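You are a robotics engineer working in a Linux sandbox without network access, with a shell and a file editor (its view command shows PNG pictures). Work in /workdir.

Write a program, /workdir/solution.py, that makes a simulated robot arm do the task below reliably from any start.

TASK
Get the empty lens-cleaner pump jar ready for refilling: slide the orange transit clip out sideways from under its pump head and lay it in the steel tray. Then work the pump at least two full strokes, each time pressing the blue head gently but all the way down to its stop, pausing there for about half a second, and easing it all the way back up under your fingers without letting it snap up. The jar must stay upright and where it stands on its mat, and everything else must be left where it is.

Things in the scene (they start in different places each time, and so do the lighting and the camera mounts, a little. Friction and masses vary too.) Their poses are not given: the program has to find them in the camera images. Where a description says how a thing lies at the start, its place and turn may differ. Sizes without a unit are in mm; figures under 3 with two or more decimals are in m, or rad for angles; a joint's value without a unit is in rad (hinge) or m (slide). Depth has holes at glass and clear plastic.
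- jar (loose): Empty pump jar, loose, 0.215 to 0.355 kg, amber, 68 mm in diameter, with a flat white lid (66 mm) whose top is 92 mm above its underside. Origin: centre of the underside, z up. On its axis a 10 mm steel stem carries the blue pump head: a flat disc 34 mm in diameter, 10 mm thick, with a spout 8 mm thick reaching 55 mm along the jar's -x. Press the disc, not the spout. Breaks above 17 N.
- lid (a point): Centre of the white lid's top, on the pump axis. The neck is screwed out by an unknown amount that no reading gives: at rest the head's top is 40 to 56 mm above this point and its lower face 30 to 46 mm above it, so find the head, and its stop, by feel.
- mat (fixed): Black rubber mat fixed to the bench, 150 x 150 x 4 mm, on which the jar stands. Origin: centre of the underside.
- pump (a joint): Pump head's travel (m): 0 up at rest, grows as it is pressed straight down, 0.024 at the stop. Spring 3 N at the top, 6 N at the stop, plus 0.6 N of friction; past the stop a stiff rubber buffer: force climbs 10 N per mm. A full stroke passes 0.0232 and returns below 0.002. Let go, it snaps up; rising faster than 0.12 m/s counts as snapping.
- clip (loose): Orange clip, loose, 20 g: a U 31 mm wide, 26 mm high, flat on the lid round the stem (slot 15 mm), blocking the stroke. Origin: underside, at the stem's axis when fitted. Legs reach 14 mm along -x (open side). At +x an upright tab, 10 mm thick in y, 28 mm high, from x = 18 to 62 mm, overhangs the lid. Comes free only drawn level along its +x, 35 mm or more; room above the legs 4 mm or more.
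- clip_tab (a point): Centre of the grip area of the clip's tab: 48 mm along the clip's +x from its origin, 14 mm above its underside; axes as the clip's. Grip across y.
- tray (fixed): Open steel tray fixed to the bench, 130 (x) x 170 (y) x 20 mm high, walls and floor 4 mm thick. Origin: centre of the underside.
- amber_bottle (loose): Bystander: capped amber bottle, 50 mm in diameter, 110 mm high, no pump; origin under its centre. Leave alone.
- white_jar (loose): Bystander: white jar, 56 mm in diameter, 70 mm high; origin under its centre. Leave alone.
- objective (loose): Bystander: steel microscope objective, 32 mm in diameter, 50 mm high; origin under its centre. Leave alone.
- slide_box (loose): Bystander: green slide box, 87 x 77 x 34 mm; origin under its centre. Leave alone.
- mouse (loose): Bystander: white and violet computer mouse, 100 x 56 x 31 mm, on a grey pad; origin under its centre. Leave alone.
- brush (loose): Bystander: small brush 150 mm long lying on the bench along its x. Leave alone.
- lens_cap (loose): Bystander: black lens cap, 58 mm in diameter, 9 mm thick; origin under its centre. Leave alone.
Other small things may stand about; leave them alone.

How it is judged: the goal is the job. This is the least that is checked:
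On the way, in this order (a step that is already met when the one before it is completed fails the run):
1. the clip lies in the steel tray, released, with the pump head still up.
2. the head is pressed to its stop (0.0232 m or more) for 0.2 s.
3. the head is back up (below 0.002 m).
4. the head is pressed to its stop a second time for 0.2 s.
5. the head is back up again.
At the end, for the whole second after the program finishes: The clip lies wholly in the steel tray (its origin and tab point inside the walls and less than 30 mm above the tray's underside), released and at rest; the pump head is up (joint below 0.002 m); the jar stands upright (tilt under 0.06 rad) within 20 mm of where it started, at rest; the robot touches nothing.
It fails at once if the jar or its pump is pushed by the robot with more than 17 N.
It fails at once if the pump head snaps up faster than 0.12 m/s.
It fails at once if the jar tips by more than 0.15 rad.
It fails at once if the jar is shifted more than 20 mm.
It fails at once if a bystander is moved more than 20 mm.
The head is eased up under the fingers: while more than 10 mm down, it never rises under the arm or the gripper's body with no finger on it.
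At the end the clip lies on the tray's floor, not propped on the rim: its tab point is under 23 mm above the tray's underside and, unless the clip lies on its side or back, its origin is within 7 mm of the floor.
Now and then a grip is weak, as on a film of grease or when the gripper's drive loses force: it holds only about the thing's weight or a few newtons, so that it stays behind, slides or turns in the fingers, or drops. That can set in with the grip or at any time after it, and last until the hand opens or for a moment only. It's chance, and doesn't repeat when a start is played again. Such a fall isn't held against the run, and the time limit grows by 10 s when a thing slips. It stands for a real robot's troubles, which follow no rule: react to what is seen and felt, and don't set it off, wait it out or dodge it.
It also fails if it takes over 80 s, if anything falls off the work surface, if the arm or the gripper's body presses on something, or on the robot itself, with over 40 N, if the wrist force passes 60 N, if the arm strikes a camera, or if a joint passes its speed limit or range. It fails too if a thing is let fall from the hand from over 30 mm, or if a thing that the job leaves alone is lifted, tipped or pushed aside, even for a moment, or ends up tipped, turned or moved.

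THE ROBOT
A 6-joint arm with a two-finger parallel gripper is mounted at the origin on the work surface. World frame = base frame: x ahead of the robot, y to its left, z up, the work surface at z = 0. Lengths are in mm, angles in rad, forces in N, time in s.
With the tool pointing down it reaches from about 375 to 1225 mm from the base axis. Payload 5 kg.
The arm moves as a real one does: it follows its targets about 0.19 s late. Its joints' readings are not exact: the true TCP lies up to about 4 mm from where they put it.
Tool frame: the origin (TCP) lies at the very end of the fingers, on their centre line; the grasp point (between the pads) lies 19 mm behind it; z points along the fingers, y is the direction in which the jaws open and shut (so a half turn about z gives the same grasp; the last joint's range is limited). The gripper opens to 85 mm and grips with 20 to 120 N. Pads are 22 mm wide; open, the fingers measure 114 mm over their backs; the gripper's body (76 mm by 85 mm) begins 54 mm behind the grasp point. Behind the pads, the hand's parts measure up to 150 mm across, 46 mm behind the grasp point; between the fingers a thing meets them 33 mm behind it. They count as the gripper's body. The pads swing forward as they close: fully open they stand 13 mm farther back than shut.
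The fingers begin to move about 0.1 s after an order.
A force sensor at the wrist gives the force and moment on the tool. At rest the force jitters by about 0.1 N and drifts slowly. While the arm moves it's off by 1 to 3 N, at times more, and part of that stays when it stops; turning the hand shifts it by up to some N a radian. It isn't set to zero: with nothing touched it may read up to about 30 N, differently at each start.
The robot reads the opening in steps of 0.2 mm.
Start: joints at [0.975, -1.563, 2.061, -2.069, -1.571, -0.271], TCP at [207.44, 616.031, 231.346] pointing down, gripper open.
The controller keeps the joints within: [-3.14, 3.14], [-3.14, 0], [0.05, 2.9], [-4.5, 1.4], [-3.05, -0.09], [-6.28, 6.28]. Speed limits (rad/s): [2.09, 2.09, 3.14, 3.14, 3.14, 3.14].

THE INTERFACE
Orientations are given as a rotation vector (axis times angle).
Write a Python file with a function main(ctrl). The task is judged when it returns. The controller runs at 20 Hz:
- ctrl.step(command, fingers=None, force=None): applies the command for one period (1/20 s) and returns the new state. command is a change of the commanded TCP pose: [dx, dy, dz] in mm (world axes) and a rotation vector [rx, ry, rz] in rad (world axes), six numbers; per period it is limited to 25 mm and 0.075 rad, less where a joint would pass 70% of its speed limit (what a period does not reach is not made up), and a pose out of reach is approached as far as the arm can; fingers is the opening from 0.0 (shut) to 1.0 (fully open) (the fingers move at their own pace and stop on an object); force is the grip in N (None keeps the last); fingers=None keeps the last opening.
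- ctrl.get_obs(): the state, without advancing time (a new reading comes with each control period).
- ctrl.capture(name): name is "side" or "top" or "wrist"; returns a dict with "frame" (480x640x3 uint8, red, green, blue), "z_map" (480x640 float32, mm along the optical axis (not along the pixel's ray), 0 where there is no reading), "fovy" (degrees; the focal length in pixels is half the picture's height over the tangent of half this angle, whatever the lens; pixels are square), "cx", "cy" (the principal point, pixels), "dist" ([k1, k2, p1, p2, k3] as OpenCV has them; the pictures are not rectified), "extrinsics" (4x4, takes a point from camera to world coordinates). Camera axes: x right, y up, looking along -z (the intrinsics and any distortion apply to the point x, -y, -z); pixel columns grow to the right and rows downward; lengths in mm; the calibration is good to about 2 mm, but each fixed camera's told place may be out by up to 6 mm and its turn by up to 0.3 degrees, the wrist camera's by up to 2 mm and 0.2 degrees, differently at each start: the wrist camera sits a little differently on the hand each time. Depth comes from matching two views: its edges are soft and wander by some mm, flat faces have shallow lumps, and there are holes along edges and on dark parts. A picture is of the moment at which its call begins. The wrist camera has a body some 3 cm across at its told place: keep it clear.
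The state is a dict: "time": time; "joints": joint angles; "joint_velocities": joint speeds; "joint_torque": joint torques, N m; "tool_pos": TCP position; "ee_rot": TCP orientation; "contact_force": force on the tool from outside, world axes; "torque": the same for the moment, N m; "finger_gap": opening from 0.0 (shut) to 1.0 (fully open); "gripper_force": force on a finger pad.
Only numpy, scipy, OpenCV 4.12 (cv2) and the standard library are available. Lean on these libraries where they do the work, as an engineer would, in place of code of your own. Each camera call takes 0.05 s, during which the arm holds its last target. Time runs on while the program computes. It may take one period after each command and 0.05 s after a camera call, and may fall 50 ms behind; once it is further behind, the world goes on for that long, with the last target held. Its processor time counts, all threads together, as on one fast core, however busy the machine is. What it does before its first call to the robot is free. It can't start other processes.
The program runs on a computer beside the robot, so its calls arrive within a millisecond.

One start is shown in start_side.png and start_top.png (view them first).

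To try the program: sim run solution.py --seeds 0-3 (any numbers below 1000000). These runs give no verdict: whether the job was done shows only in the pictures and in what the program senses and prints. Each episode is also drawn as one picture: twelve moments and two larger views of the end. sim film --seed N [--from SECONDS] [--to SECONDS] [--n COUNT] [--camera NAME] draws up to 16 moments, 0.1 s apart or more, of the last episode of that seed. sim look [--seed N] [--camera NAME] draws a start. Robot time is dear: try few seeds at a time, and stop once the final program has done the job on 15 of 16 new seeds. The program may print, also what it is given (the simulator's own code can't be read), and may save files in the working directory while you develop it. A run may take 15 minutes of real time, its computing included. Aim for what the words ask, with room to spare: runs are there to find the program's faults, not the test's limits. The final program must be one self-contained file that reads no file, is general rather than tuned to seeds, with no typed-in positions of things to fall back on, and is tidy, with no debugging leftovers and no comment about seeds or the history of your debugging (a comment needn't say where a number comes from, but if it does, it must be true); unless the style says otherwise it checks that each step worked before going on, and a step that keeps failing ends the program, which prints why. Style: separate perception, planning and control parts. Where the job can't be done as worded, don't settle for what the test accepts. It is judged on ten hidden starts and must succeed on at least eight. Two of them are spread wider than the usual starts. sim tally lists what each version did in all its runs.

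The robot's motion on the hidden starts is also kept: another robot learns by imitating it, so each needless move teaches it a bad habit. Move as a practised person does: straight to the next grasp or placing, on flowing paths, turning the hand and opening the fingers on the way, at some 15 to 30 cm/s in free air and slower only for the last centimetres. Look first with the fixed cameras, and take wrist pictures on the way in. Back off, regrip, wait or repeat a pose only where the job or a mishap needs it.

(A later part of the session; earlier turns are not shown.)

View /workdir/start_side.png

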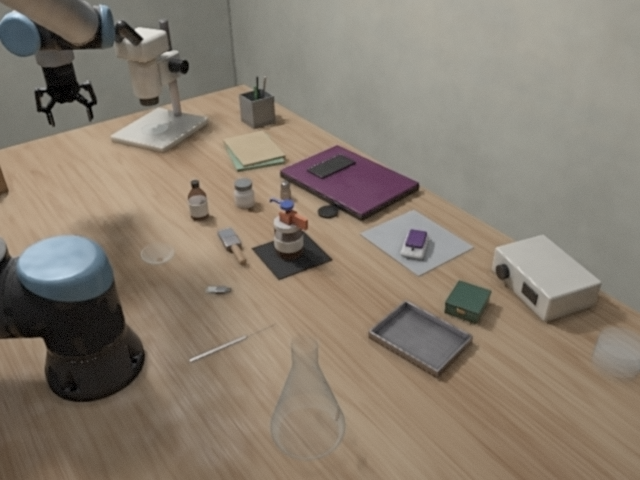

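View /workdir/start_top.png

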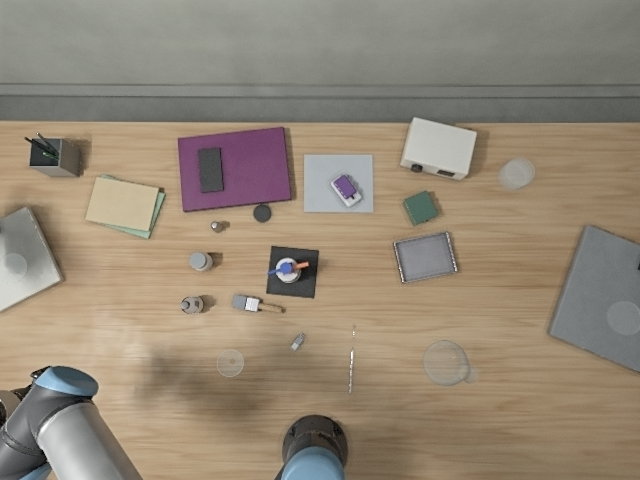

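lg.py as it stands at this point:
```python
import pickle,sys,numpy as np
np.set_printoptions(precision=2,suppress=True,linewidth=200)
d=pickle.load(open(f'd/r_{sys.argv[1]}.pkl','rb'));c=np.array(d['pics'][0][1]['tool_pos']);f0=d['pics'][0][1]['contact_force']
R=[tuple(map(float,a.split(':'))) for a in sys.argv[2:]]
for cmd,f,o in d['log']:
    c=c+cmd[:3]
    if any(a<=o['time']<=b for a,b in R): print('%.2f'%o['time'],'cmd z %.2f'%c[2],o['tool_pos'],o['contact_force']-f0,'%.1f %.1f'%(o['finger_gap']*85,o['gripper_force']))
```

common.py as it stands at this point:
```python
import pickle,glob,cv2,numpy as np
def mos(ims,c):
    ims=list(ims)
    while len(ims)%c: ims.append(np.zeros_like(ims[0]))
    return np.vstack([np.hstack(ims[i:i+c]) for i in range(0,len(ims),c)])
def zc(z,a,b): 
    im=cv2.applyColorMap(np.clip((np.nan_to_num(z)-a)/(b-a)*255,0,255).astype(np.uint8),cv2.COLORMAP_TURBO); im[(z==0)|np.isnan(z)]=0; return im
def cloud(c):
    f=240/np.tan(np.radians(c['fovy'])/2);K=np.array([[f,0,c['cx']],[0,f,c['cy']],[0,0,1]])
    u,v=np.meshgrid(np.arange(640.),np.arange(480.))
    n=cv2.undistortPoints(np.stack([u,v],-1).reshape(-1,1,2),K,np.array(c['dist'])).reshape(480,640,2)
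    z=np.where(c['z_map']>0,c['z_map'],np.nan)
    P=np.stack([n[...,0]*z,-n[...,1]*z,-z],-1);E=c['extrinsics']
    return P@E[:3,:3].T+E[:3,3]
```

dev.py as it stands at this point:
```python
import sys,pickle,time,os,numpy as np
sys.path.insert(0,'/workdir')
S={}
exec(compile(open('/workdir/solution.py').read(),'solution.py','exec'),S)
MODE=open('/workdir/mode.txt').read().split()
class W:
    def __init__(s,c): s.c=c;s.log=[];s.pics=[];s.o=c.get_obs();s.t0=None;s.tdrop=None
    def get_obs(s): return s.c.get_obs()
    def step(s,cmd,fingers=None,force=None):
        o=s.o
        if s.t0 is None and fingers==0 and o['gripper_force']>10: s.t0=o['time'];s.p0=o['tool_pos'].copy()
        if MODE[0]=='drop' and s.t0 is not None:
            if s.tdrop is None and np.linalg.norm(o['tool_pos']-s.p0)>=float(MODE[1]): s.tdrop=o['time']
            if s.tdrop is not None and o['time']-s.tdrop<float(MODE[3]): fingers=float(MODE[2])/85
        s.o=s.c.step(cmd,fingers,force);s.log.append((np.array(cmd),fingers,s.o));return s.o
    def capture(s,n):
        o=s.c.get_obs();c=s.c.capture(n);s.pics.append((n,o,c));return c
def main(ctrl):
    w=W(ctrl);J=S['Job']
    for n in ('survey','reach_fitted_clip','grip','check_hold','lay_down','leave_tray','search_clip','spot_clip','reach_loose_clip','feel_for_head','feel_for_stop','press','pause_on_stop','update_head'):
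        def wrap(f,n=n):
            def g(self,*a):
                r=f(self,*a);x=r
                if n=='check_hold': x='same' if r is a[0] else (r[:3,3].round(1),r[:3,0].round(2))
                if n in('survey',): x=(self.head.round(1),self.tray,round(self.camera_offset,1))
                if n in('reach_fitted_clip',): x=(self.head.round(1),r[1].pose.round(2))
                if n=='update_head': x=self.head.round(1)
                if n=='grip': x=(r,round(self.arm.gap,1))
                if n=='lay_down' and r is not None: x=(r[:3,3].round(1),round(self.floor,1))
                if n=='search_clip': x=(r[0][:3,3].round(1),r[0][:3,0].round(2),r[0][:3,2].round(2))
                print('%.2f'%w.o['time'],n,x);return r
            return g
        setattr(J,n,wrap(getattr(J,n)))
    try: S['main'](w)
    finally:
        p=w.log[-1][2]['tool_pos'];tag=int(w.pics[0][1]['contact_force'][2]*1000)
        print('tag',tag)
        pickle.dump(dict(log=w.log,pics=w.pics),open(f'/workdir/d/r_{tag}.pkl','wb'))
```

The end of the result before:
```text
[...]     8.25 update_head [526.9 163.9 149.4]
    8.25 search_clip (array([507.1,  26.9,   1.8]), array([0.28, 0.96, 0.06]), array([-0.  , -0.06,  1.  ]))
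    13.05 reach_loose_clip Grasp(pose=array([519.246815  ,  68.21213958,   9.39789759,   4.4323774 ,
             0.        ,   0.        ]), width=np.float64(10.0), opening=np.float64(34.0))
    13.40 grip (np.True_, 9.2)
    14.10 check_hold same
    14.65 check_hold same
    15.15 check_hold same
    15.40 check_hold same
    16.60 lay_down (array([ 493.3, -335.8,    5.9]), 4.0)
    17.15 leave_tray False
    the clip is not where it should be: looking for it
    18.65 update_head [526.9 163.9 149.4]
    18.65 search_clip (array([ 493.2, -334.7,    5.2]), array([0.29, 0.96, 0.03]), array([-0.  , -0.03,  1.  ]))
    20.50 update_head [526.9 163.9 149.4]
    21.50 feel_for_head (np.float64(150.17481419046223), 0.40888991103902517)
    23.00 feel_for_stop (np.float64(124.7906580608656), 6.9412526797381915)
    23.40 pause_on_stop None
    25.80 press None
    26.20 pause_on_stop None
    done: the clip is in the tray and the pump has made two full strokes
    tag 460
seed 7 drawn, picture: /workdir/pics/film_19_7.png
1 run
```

```bash
cd /workdir; python3 lg.py 227 6.6:7.7 12.9:16.6; python3 lg.py -1590 6.9:7.9 10.2:12.7; python3 lg.py 460 15.8:16.7;python3 lg.py -7490 7.1:7.8
cat > pv.py <<'E'
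from common import *
import sys, solution as S
ims=[]
for tag in sys.argv[1:]:
    tag,*idx=tag.split(',')
    d=pickle.load(open(f'd/r_{tag}.pkl','rb'));W=[p for p in d['pics'] if p[0]=='wrist']
    red=S.bench_redness(S.View('wrist',W[0][2]))
    for i,(n,o,c) in enumerate(W):
        if (idx and str(i) not in idx) or i==0: continue
        v=S.View('wrist',c);m=S.orange_mask(v,red)&(v.z>4);im=c['frame'][...,::-1].copy()
        cs,_=cv2.findContours(m.astype(np.uint8),cv2.RETR_LIST,cv2.CHAIN_APPROX_NONE);cv2.drawContours(im,cs,-1,(0,255,0),1)
        cv2.putText(im,f"{tag} #{i} t={o['time']:.2f}",(5,20),0,.7,(0,0,255),2);ims.append(im)
cv2.imwrite('a.png',mos(ims,3))
E
python3 pv.py 460
```

View /workdir/a.png

```text
6.60 cmd z 57.98 [ 521.77 -228.82   77.55] [ 0.27 -0.29  1.68] 9.2 36.5
6.65 cmd z 51.84 [ 518.11 -239.58   72.28] [ 0.26  0.95 -1.2 ] 9.2 36.5
6.70 cmd z 45.36 [ 514.75 -249.48   66.79] [-0.62  0.46 -0.62] 9.2 36.5
6.75 cmd z 38.70 [ 511.83 -257.94   61.05] [ 0.64 -0.13  0.49] 9.2 36.5
6.85 cmd z 26.82 [ 507.64 -269.51   49.56] [-0.69 -0.71 -1.21] 9.2 36.5
6.90 cmd z 22.76 [ 506.48 -272.9    44.19] [ 0.12 -0.68 -0.47] 9.2 36.6
6.95 cmd z 20.08 [ 505.68 -275.09   38.2 ] [-0.17 -0.12 -0.98] 9.2 36.5
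7.00 cmd z 18.33 [ 505.09 -276.4    32.61] [ 0.57 -0.47 -1.08] 9.2 36.5
7.05 cmd z 16.89 [ 504.65 -277.18   27.94] [ 0.44 -0.26 -0.83] 9.2 36.5
7.10 cmd z 15.32 [ 504.41 -277.65   24.31] [ 0.59  0.12 -0.97] 9.2 36.5
7.15 cmd z 13.65 [ 504.29 -277.98   21.46] [ 0.64 -0.06 -1.5 ] 9.2 36.5
7.20 cmd z 12.16 [ 504.22 -278.16   19.03] [-0.06 -0.29 -0.63] 9.2 36.5
7.25 cmd z 11.15 [ 504.18 -278.29   16.96] [ 0.22 -0.04 -0.57] 9.2 36.5
7.30 cmd z 10.62 [ 504.17 -278.35   15.16] [-0.06 -0.3  -0.34] 9.2 36.6
7.35 cmd z 10.38 [ 504.26 -278.59   13.84] [-1.83 -1.62  6.02] 9.2 37.5
7.40 cmd z 14.24 [ 504.37 -278.75   12.88] [-1.92 -2.51  5.44] 9.2 37.5
7.45 cmd z 14.24 [ 504.35 -278.76   12.52] [-0.86 -1.48  5.25] 9.2 37.5
7.50 cmd z 14.24 [ 504.2  -278.55   12.75] [ 0.11 -0.02 -0.27] 15.1 0.0
7.55 cmd z 14.24 [ 504.17 -278.51   13.16] [ 0.03 -0.16 -0.34] 22.5 0.0
7.60 cmd z 14.24 [ 504.17 -278.49   13.54] [-0.08 -0.25 -0.  ] 27.6 0.0
7.65 cmd z 14.42 [ 504.16 -278.47   13.78] [-0.11 -0.26 -0.11] 28.0 0.0
7.70 cmd z 15.24 [ 504.18 -278.49   13.99] [-0.02 -0.27 -0.28] 28.0 0.0
12.90 cmd z 124.21 [583.67 -67.58 125.18] [-1.69  0.7   6.15] 0.0 3.2
12.95 cmd z 124.06 [583.69 -67.56 124.98] [-1.65  0.67  6.16] 0.0 3.2
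13.00 cmd z 123.91 [583.71 -67.58 124.84] [-1.8   0.61  6.11] 0.0 3.2
13.05 cmd z 123.76 [583.68 -67.56 124.64] [-1.78  0.58  6.23] 0.0 3.2
13.10 cmd z 123.61 [583.71 -67.59 124.52] [-2.07  0.63  7.02] 0.0 3.6
13.15 cmd z 123.46 [583.75 -67.61 124.4 ] [-2.1   0.71  7.96] 0.0 4.1
13.20 cmd z 123.76 [583.79 -67.61 124.31] [-2.47  0.87  8.91] 0.0 4.5
13.25 cmd z 123.76 [583.81 -67.6  124.24] [-2.52  0.81  9.32] 0.0 4.8
13.30 cmd z 123.76 [583.85 -67.63 124.27] [-2.56  0.82  9.41] 0.0 4.8
13.35 cmd z 123.76 [583.84 -67.64 124.26] [-2.49  0.81  9.44] 0.0 4.7
13.40 cmd z 123.76 [583.82 -67.61 124.26] [-2.51  0.84  9.31] 0.0 4.7
13.45 cmd z 123.76 [583.83 -67.64 124.27] [-2.53  0.87  9.18] 0.0 4.7
13.50 cmd z 123.76 [583.83 -67.62 124.27] [-2.47  0.86  9.13] 0.0 4.7
13.55 cmd z 123.76 [583.85 -67.67 124.29] [-2.47  0.89  9.15] 0.0 4.7
13.60 cmd z 123.81 [583.84 -67.63 124.3 ] [-2.49  0.87  9.09] 0.0 4.6
13.65 cmd z 124.05 [583.84 -67.66 124.29] [-2.38  0.93  9.03] 0.0 4.6
13.70 cmd z 124.61 [583.83 -67.63 124.34] [-2.43  0.83  8.71] 0.0 4.5
13.75 cmd z 125.61 [583.8  -67.64 124.44] [-2.29  0.57  7.92] 0.0 4.0
13.80 cmd z 127.05 [583.69 -67.57 124.66] [-1.79  0.32  5.1 ] 0.0 2.5
13.85 cmd z 128.81 [583.61 -67.54 125.13] [-1.62  0.11  4.47] 0.0 2.5
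13.90 cmd z 130.76 [583.59 -67.53 125.98] [-1.46  0.29  4.25] 0.0 2.4
13.95 cmd z 132.76 [583.58 -67.52 127.18] [-1.58  0.51  4.31] 0.0 2.3
14.00 cmd z 134.76 [583.59 -67.55 128.62] [-1.68  0.72  4.19] 0.0 2.2
14.05 cmd z 136.76 [583.59 -67.52 130.27] [-2.2   0.84  4.25] 0.0 2.1
14.10 cmd z 138.76 [583.59 -67.54 132.04] [-1.85  0.66  3.53] 0.0 2.0
14.15 cmd z 140.76 [583.59 -67.54 133.89] [-1.87  0.19  3.59] 0.0 1.9
14.20 cmd z 142.76 [583.58 -67.52 135.82] [-1.25  0.38  2.65] 0.0 1.7
14.25 cmd z 144.73 [583.57 -67.52 137.76] [-1.29  0.33  2.58] 0.0 1.6
14.30 cmd z 146.59 [583.57 -67.53 139.73] [-0.68  0.65  2.61] 0.0 1.5
14.35 cmd z 148.19 [583.58 -67.51 141.67] [-0.57  0.27  2.28] 0.0 1.4
14.40 cmd z 149.40 [583.57 -67.53 143.56] [-0.86  0.13  2.34] 0.0 1.3
14.45 cmd z 150.19 [583.55 -67.5  145.31] [-0.89  0.46  1.98] 0.0 1.2
14.50 cmd z 150.59 [583.56 -67.51 146.86] [-0.86  0.46  1.93] 0.0 1.1
14.55 cmd z 150.73 [583.58 -67.51 148.16] [-0.91  0.25  1.92] 0.0 1.0
14.60 cmd z 150.76 [583.57 -67.52 149.08] [-0.16 -0.33 -0.14] 0.0 0.0
14.65 cmd z 150.76 [583.51 -67.49 149.67] [-0.09 -0.36 -0.22] 0.0 0.0
14.70 cmd z 150.76 [583.5  -67.47 150.09] [-0.29  0.03 -0.27] 0.0 0.0
14.75 cmd z 150.71 [583.49 -67.49 150.35] [-0.18  0.24 -0.33] 0.0 0.0
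14.80 cmd z 150.47 [583.48 -67.48 150.52] [-0.15 -0.15 -0.34] 0.0 0.0
14.85 cmd z 149.90 [583.47 -67.46 150.58] [-0.26 -0.1  -0.32] 0.0 0.0
14.90 cmd z 148.90 [583.46 -67.46 150.49] [-0.28 -0.21 -0.36] 0.0 0.0
14.95 cmd z 147.47 [583.49 -67.49 150.25] [-0.17  0.02 -0.19] 0.0 0.0
15.00 cmd z 145.71 [583.49 -67.49 149.66] [-0.2  -0.03 -0.28] 0.0 0.0
15.05 cmd z 143.76 [583.48 -67.48 148.77] [-0.48 -0.55 -0.23] 0.0 0.0
15.10 cmd z 141.76 [583.59 -67.52 147.71] [-0.94  0.18  4.22] 0.0 1.8
15.15 cmd z 139.76 [583.66 -67.54 146.33] [-0.75  0.57  4.48] 0.0 1.9
15.20 cmd z 137.76 [583.67 -67.54 144.71] [-1.05  0.4   4.42] 0.0 2.1
15.25 cmd z 135.76 [583.65 -67.54 142.92] [-1.58  0.28  4.26] 0.0 2.2
15.30 cmd z 133.76 [583.66 -67.56 141.05] [-1.34 -0.11  4.58] 0.0 2.3
15.35 cmd z 131.77 [583.68 -67.56 139.17] [-1.15  0.78  4.57] 0.0 2.4
15.40 cmd z 129.84 [583.67 -67.57 137.21] [-1.06  1.06  4.59] 0.0 2.5
15.45 cmd z 128.07 [583.69 -67.57 135.25] [-1.76  0.5   5.5 ] 0.0 2.7
15.50 cmd z 126.57 [583.68 -67.56 133.32] [-0.96  0.62  5.59] 0.0 2.8
15.55 cmd z 125.41 [583.7  -67.56 131.5 ] [-0.91  0.6   5.21] 0.0 2.9
15.60 cmd z 124.62 [583.67 -67.56 129.76] [-1.36  0.69  5.16] 0.0 3.0
15.65 cmd z 124.15 [583.69 -67.55 128.3 ] [-0.87  0.89  6.3 ] 0.0 3.1
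15.70 cmd z 123.91 [583.67 -67.57 127.06] [-0.83  0.41  5.97] 0.0 3.1
15.75 cmd z 123.80 [583.68 -67.55 126.11] [-1.38  0.47  6.12] 0.0 3.1
15.80 cmd z 123.76 [583.69 -67.57 125.44] [-1.26  0.57  5.97] 0.0 3.2
15.85 cmd z 123.76 [583.68 -67.57 124.93] [-1.57  0.54  6.05] 0.0 3.2
15.90 cmd z 123.76 [583.69 -67.57 124.63] [-1.67  0.6   6.2 ] 0.0 3.2
15.95 cmd z 123.76 [583.71 -67.57 124.45] [-1.74  0.67  7.64] 0.0 3.8
16.00 cmd z 123.76 [583.74 -67.56 124.37] [-1.86  0.65  8.29] 0.0 4.2
16.05 cmd z 123.76 [583.79 -67.63 124.32] [-2.1   0.7   8.52] 0.0 4.3
16.10 cmd z 123.76 [583.8  -67.59 124.29] [-2.13  0.83  8.74] 0.0 4.4
16.15 cmd z 123.76 [583.81 -67.61 124.28] [-2.12  0.82  8.96] 0.0 4.5
16.20 cmd z 123.76 [583.83 -67.64 124.29] [-2.22  0.79  9.02] 0.0 4.5
16.25 cmd z 123.76 [583.82 -67.63 124.27] [-2.23  0.8   9.12] 0.0 4.5
16.30 cmd z 123.76 [583.83 -67.63 124.27] [-2.16  0.75  9.18] 0.0 4.6
16.35 cmd z 123.76 [583.85 -67.63 124.29] [-2.19  0.82  9.1 ] 0.0 4.6
16.40 cmd z 123.81 [583.84 -67.64 124.29] [-2.29  0.72  9.15] 0.0 4.6
16.45 cmd z 124.05 [583.82 -67.61 124.27] [-2.21  0.8   9.11] 0.0 4.5
16.50 cmd z 124.61 [583.82 -67.63 124.31] [-2.19  0.72  8.75] 0.0 4.4
16.55 cmd z 125.61 [583.8  -67.6  124.43] [-1.86  0.64  7.65] 0.0 3.9
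16.60 cmd z 127.05 [583.69 -67.56 124.67] [-1.61  0.69  4.87] 0.0 2.5
6.90 cmd z 14.61 [ 519.74 -201.5    21.69] [ 0.52  0.39 -0.51] 9.4 34.2
6.95 cmd z 13.10 [ 519.73 -201.78   19.31] [0.49 0.54 0.18] 9.4 34.2
7.00 cmd z 11.42 [ 519.78 -202.01   17.42] [ 0.46 -0.05 -0.18] 9.4 34.2
7.05 cmd z 9.93 [ 519.75 -202.09   15.67] [0.06 0.13 0.11] 9.4 34.2
7.10 cmd z 8.94 [ 519.81 -202.19   14.09] [-0.18 -0.07 -0.32] 9.4 34.2
7.15 cmd z 8.43 [ 519.82 -202.24   12.56] [ 0.2  -0.3  -0.34] 9.4 34.2
7.20 cmd z 8.19 [ 519.8  -202.24   11.26] [-0.1   0.02 -0.33] 9.4 34.2
7.25 cmd z 8.03 [ 519.79 -202.23   10.2 ] [ 0.04  0.11 -0.38] 9.4 34.2
7.30 cmd z 7.88 [ 519.78 -202.25    9.44] [0.54 0.06 0.01] 9.4 34.2
7.35 cmd z 7.73 [ 519.79 -202.25    8.89] [ 0.25  0.06 -0.1 ] 9.4 34.2
7.40 cmd z 7.58 [ 519.79 -202.25    8.48] [ 0.12  0.16 -0.05] 9.4 34.2
7.45 cmd z 7.43 [ 519.79 -202.27    8.19] [-0.03  0.18 -0.12] 9.4 34.2
7.50 cmd z 7.28 [ 519.79 -202.27    7.95] [-0.06  0.11 -0.08] 9.4 34.2
7.55 cmd z 7.13 [ 519.81 -202.28    7.77] [ 0.09  0.14 -0.04] 9.4 34.2
7.60 cmd z 6.98 [ 519.81 -202.29    7.58] [-0.48  0.18  2.13] 9.4 34.5
7.65 cmd z 6.83 [ 519.88 -202.35    7.52] [-5.58  3.62 13.91] 9.4 36.2
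7.70 cmd z 7.92 [ 519.89 -202.38    7.46] [-7.11  4.68 19.57] 9.4 37.2
7.75 cmd z 7.92 [ 519.91 -202.38    7.53] [-4.68  2.91 11.2 ] 9.4 36.0
7.80 cmd z 7.92 [ 519.87 -202.32    7.54] [ 0.16  0.22 -0.  ] 15.2 0.0
7.85 cmd z 7.92 [ 519.84 -202.31    7.63] [0.14 0.17 0.06] 22.5 0.0
7.90 cmd z 7.92 [ 519.85 -202.3     7.74] [ 0.24  0.35 -0.04] 27.6 0.0
10.20 cmd z 155.83 [533.41 171.56 167.09] [0.24 1.37 0.81] 0.0 0.0
10.25 cmd z 153.83 [533.31 173.24 164.03] [ 0.44  1.18 -0.07] 0.0 0.0
10.30 cmd z 152.61 [533.19 174.32 161.07] [-0.03  0.35 -0.41] 0.0 0.0
10.35 cmd z 151.86 [533.07 175.   158.4 ] [-0.08  0.39 -0.84] 0.0 0.0
10.40 cmd z 151.29 [533.01 175.38 156.24] [-0.31  0.65 -0.4 ] 0.0 0.0
10.45 cmd z 150.74 [532.95 175.63 154.58] [-0.1   0.24 -0.25] 0.0 0.0
10.50 cmd z 150.19 [532.94 175.79 153.32] [-0.49 -0.13 -0.23] 0.0 0.0
10.55 cmd z 149.64 [532.92 175.89 152.29] [-0.3   0.11  0.07] 0.0 0.0
10.60 cmd z 149.09 [532.93 175.95 151.49] [-0.03 -0.09 -0.18] 0.0 0.0
10.65 cmd z 148.54 [532.97 175.98 150.8 ] [-0.8  -0.14  3.24] 0.0 1.7
10.70 cmd z 147.95 [533.09 176.01 150.29] [-0.86 -0.13  3.61] 0.0 1.8
10.75 cmd z 147.23 [533.1  176.01 149.69] [-1.03 -0.39  3.4 ] 0.0 1.8
10.80 cmd z 146.27 [533.16 176.02 149.15] [-0.99 -0.37  3.7 ] 0.0 1.8
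10.85 cmd z 145.00 [533.15 176.02 148.45] [-1.13  0.04  3.83] 0.0 1.9
10.90 cmd z 143.41 [533.16 176.01 147.67] [-1.48 -0.07  4.16] 0.0 1.9
10.95 cmd z 141.58 [533.2  176.03 146.72] [-0.86 -0.    4.43] 0.0 2.0
11.00 cmd z 139.62 [533.17 176.03 145.51] [-0.99  0.36  4.65] 0.0 2.1
11.05 cmd z 137.62 [533.18 176.03 144.09] [-1.51  0.45  5.02] 0.0 2.2
11.10 cmd z 135.62 [533.21 176.03 142.5 ] [-1.48  0.21  4.82] 0.0 2.3
11.15 cmd z 133.66 [533.24 176.01 140.77] [-1.22 -0.28  5.36] 0.0 2.4
11.20 cmd z 131.86 [533.23 176.03 138.93] [-1.55 -0.25  5.2 ] 0.0 2.6
11.25 cmd z 130.35 [533.25 176.02 137.07] [-1.69 -0.18  5.33] 0.0 2.7
11.30 cmd z 129.23 [533.23 176.02 135.21] [-1.69 -0.21  5.55] 0.0 2.8
11.35 cmd z 128.51 [533.2  176.01 133.52] [-2.09 -0.2   5.44] 0.0 2.9
11.40 cmd z 128.11 [533.22 176.03 132.08] [-1.79  0.27  5.79] 0.0 3.0
11.45 cmd z 127.89 [533.21 176.04 130.87] [-1.44  0.28  5.85] 0.0 3.0
11.50 cmd z 127.73 [533.19 176.04 129.97] [-1.23 -0.15  5.78] 0.0 3.0
11.55 cmd z 127.58 [533.22 176.03 129.31] [-1.76 -0.03  6.03] 0.0 3.1
11.60 cmd z 127.43 [533.19 176.04 128.8 ] [-1.84 -0.17  5.97] 0.0 3.1
11.65 cmd z 127.28 [533.24 176.03 128.49] [-1.64 -0.18  6.12] 0.0 3.1
11.70 cmd z 127.13 [533.24 176.02 128.21] [-1.73 -0.08  6.01] 0.0 3.1
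11.75 cmd z 126.98 [533.25 176.03 127.98] [-1.67 -0.09  6.22] 0.0 3.1
11.80 cmd z 126.83 [533.25 176.03 127.8 ] [-1.63 -0.21  6.36] 0.0 3.1
11.85 cmd z 126.68 [533.24 176.01 127.61] [-1.78 -0.33  6.49] 0.0 3.1
11.90 cmd z 126.53 [533.23 176.02 127.44] [-1.88 -0.38  6.48] 0.0 3.2
11.95 cmd z 126.38 [533.25 176.03 127.29] [-1.77 -0.26  6.61] 0.0 3.2
12.00 cmd z 126.23 [533.24 176.02 127.13] [-1.66 -0.35  6.54] 0.0 3.2
12.05 cmd z 126.08 [533.24 176.04 126.97] [-1.83 -0.34  6.51] 0.0 3.2
12.10 cmd z 125.93 [533.27 176.02 126.84] [-1.77 -0.31  6.46] 0.0 3.2
12.15 cmd z 125.78 [533.25 176.02 126.7 ] [-2.03 -0.3   7.5 ] 0.0 3.7
12.20 cmd z 125.63 [533.32 176.04 126.61] [-2.16 -0.14  8.4 ] 0.0 4.2
12.25 cmd z 125.93 [533.35 176.04 126.49] [-2.28  0.04  9.14] 0.0 4.6
12.30 cmd z 125.93 [533.38 176.04 126.44] [-2.61 -0.23  9.72] 0.0 4.9
12.35 cmd z 125.93 [533.4  176.04 126.43] [-2.47 -0.14  9.84] 0.0 4.9
12.40 cmd z 125.93 [533.42 176.03 126.44] [-2.49 -0.25  9.74] 0.0 4.8
12.45 cmd z 125.93 [533.42 176.03 126.47] [-2.52 -0.18  9.66] 0.0 4.8
12.50 cmd z 125.93 [533.42 176.03 126.47] [-2.5  -0.16  9.64] 0.0 4.8
12.55 cmd z 125.93 [533.42 176.03 126.47] [-2.42 -0.18  9.53] 0.0 4.7
12.60 cmd z 125.93 [533.4  176.04 126.45] [-2.45 -0.18  9.54] 0.0 4.7
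12.65 cmd z 125.99 [533.4  176.04 126.48] [-2.41 -0.12  9.61] 0.0 4.7
12.70 cmd z 126.22 [533.4  176.06 126.47] [-2.5  -0.16  9.58] 0.0 4.7
15.80 cmd z 16.54 [ 505.45 -293.98   23.33] [-1.54 -1.48 -0.5 ] 9.2 36.5
15.85 cmd z 15.07 [ 505.48 -294.18   21.34] [-1.89 -0.89 -0.03] 9.2 36.5
15.90 cmd z 14.11 [ 505.45 -294.28   19.49] [-2.09 -0.83 -0.15] 9.2 36.5
15.95 cmd z 13.62 [ 505.47 -294.34   17.88] [-2.6  -1.4  -0.21] 9.2 36.5
16.00 cmd z 13.39 [ 505.46 -294.38   16.48] [-2.73 -0.69  0.06] 9.2 36.5
16.05 cmd z 13.24 [ 505.45 -294.37   15.41] [-2.52 -1.32  0.09] 9.2 36.5
16.10 cmd z 13.09 [ 505.45 -294.42   14.65] [-2.42 -1.25 -0.17] 9.2 36.5
16.15 cmd z 12.94 [ 505.44 -294.39   14.08] [-2.14 -0.96  0.01] 9.2 36.5
16.20 cmd z 12.79 [ 505.44 -294.42   13.7 ] [-2.06 -1.14 -0.32] 9.2 36.5
16.25 cmd z 12.64 [ 505.45 -294.45   13.4 ] [-2.22 -0.82  0.22] 9.2 36.5
16.30 cmd z 12.49 [ 505.49 -294.46   13.2 ] [-2.35 -0.26  2.6 ] 9.2 36.8
16.35 cmd z 12.34 [ 505.54 -294.51   13.05] [-2.46  0.11  3.92] 9.2 37.0
16.40 cmd z 13.45 [ 505.62 -294.55   12.95] [-2.53  0.11  5.56] 9.2 37.2
16.45 cmd z 13.45 [ 505.64 -294.64   12.99] [-2.49  0.03  5.12] 9.2 37.2
16.50 cmd z 13.45 [ 505.56 -294.52   13.04] [-2.04 -1.08  0.15] 15.1 0.0
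16.55 cmd z 13.45 [ 505.5  -294.45   13.11] [-1.95 -1.02  0.01] 22.5 0.0
16.60 cmd z 13.45 [ 505.47 -294.46   13.23] [-2.11 -1.15  0.03] 27.6 0.0
16.65 cmd z 13.63 [ 505.48 -294.45   13.32] [-2.05 -1.05  0.04] 28.0 0.0
16.70 cmd z 14.46 [ 505.49 -294.48   13.42] [-1.98 -1.13 -0.16] 28.0 0.0
7.10 cmd z 34.24 [ 513.2  -359.08   52.29] [-0.67 -0.8   1.14] 9.2 36.6
7.20 cmd z 23.78 [ 511.83 -369.63   43.39] [-1.62 -0.65 -0.05] 9.2 36.6
7.25 cmd z 20.21 [ 511.53 -372.48   38.85] [-1.16 -0.09 -0.25] 9.2 36.6
7.30 cmd z 17.58 [ 511.28 -374.31   33.71] [-1.09 -0.38 -0.6 ] 9.2 36.6
7.35 cmd z 15.60 [ 511.03 -375.31   28.78] [-0.36 -0.29 -0.01] 9.2 36.6
7.40 cmd z 14.00 [ 510.93 -375.94   24.66] [-1.11  0.27  0.18] 9.2 36.6
7.45 cmd z 12.69 [ 510.82 -376.28   21.21] [-1.25  0.76 -0.52] 9.2 36.6
7.50 cmd z 11.69 [ 510.79 -376.52   18.45] [-1.05  0.22 -0.29] 9.2 36.6
7.55 cmd z 11.01 [ 510.77 -376.66   16.25] [-0.49  0.29 -0.52] 9.2 36.6
7.60 cmd z 10.46 [ 510.81 -376.84   14.6 ] [-1.81 -1.02  5.26] 9.2 37.5
7.65 cmd z 9.91 [ 510.92 -377.1    13.43] [-1.48 -1.22  5.36] 9.2 37.5
7.70 cmd z 13.63 [ 510.98 -377.24   12.48] [-1.07 -1.49  5.05] 9.2 37.5
7.75 cmd z 13.63 [ 510.96 -377.26   12.14] [-0.99 -1.28  5.05] 9.2 37.5
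7.80 cmd z 13.63 [ 510.86 -377.07   12.32] [-0.85  0.55 -0.06] 15.1 0.0
```

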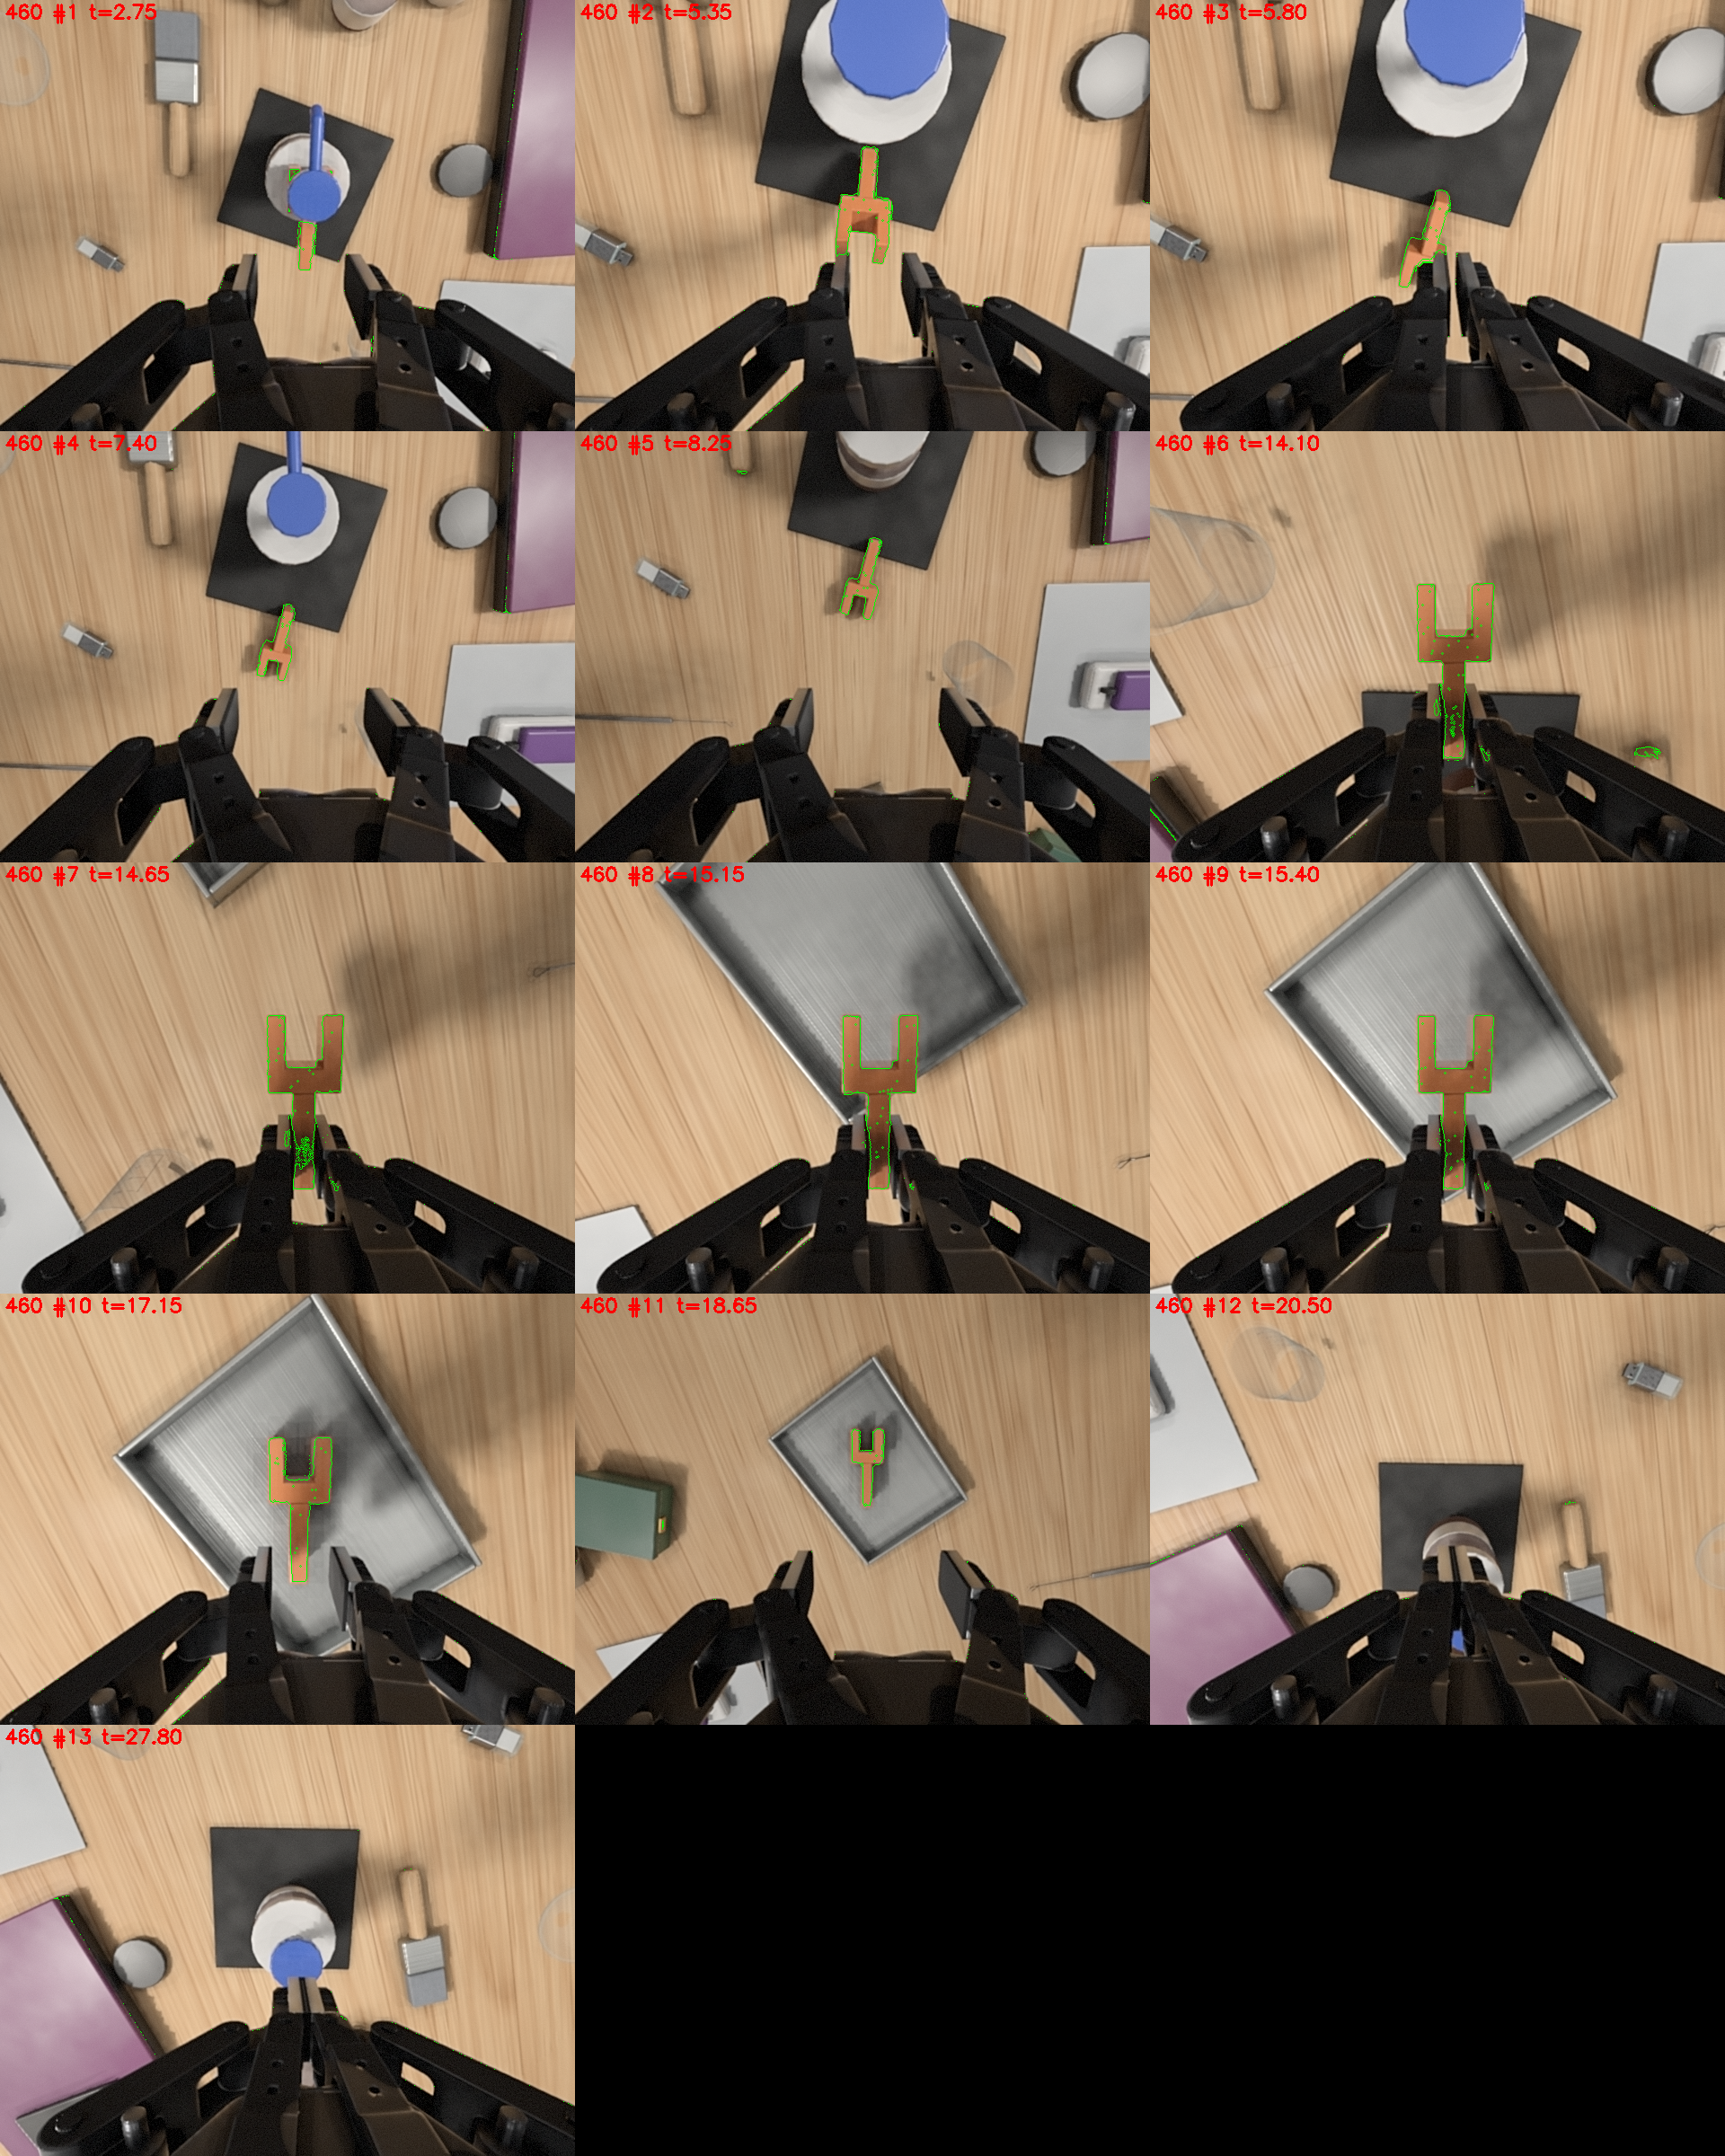

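```bash
cd /workdir; cat > ih.py <<'E'
from common import *
import sys,time, solution as S
np.set_printoptions(precision=1,suppress=True,linewidth=200)
held=S.frame(np.diag([-1.,1,-1]),[48,0,5])
for tag in sys.argv[1:]:
    d=pickle.load(open(f'd/r_{tag}.pkl','rb'));W=[p for p in d['pics'] if p[0]=='wrist']
    Hf=lambda o:S.frame(S.Rotation.from_rotvec(o['ee_rot']).as_matrix(),o['tool_pos'])
    v=S.View('wrist',W[0][2]);red=S.bench_redness(v);off=S.wrist_camera_offset(v,Hf(W[0][1]),85)
    head=S.find_head(S.View('wrist',W[1][2]),.1)
    for n,o,c in W:
        if not 6<o['finger_gap']*85<12: continue
        H=Hf(o);v=S.View('wrist',c,-off*H[:3,1]);p=S.clip_points_near(v,head,red,H[:3,3])
        if len(p)<40: continue
        t=time.time();m,cl=S.fit_clip(v,p,H[:3,:3]@S.TURNS_IN_JAWS@held[:3,:3]);h=np.linalg.inv(H)@cl
        print(tag,'%.2f'%o['time'],'misfit0 %.2f fit %.2f'%(S.clip_misfit(v,p,H@held),m),h[:3,3],np.degrees(S.Rotation.from_matrix(h[:3,:3]@held[:3,:3].T).as_rotvec()),'%.1f'%o['gripper_force'],'%.2f'%(time.time()-t))
E
python3 ih.py 227 -7490 -1590 -6432 -1932 -1031
```

```text
227 6.15 misfit0 0.01 fit 0.04 [48.3 -0.1  5.9] [ 0.4 -0.7  1.2] 4.4 0.27
227 6.75 misfit0 0.19 fit 0.05 [46.4  0.8  9.7] [ 0.  -4.9  1.3] 36.5 0.24
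-7490 5.40 misfit0 0.01 fit 0.03 [47.4 -0.3  6.2] [ 0.5 -0.5 -0.4] 1.4 0.27
-7490 6.05 misfit0 0.14 fit 0.03 [46.2 -0.2  9.5] [ 0.2 -3.6 -1.4] 36.6 0.23
-7490 6.55 misfit0 0.19 fit 0.03 [46.2 -0.   9.6] [ 0.5 -3.7 -0.2] 36.6 0.24
-7490 7.10 misfit0 0.24 fit 0.03 [46.7  0.7  9.7] [-0.1 -3.9  0.7] 36.6 0.26
Traceback (most recent call last):
  File "/workdir/ih.py", line 12, in <module>
    H=Hf(o);v=S.View('wrist',c,-off*H[:3,1]);p=S.clip_points_near(v,head,red,H[:3,3])
                                               ~~~~~~~~~~~~~~~~~~^^^^^^^^^^^^^^^^^^^^
  File "/workdir/solution.py", line 348, in clip_points_near
    mask = clip_pixels(view, head, redness)
  File "/workdir/solution.py", line 343, in clip_pixels
    mask[mask] = (flat_distance(points, head) > JAR_RADIUS + 3) | (points[:, 2] > LID_Z + 3)
                  ~~~~~~~~~~~~~^^^^^^^^^^^^^^
  File "/workdir/solution.py", line 98, in flat_distance
    return np.hypot(points[..., 0] - centre[0], points[..., 1] - centre[1])
                                     ~~~~~~^^^
TypeError: 'NoneType' object is not subscriptable
```

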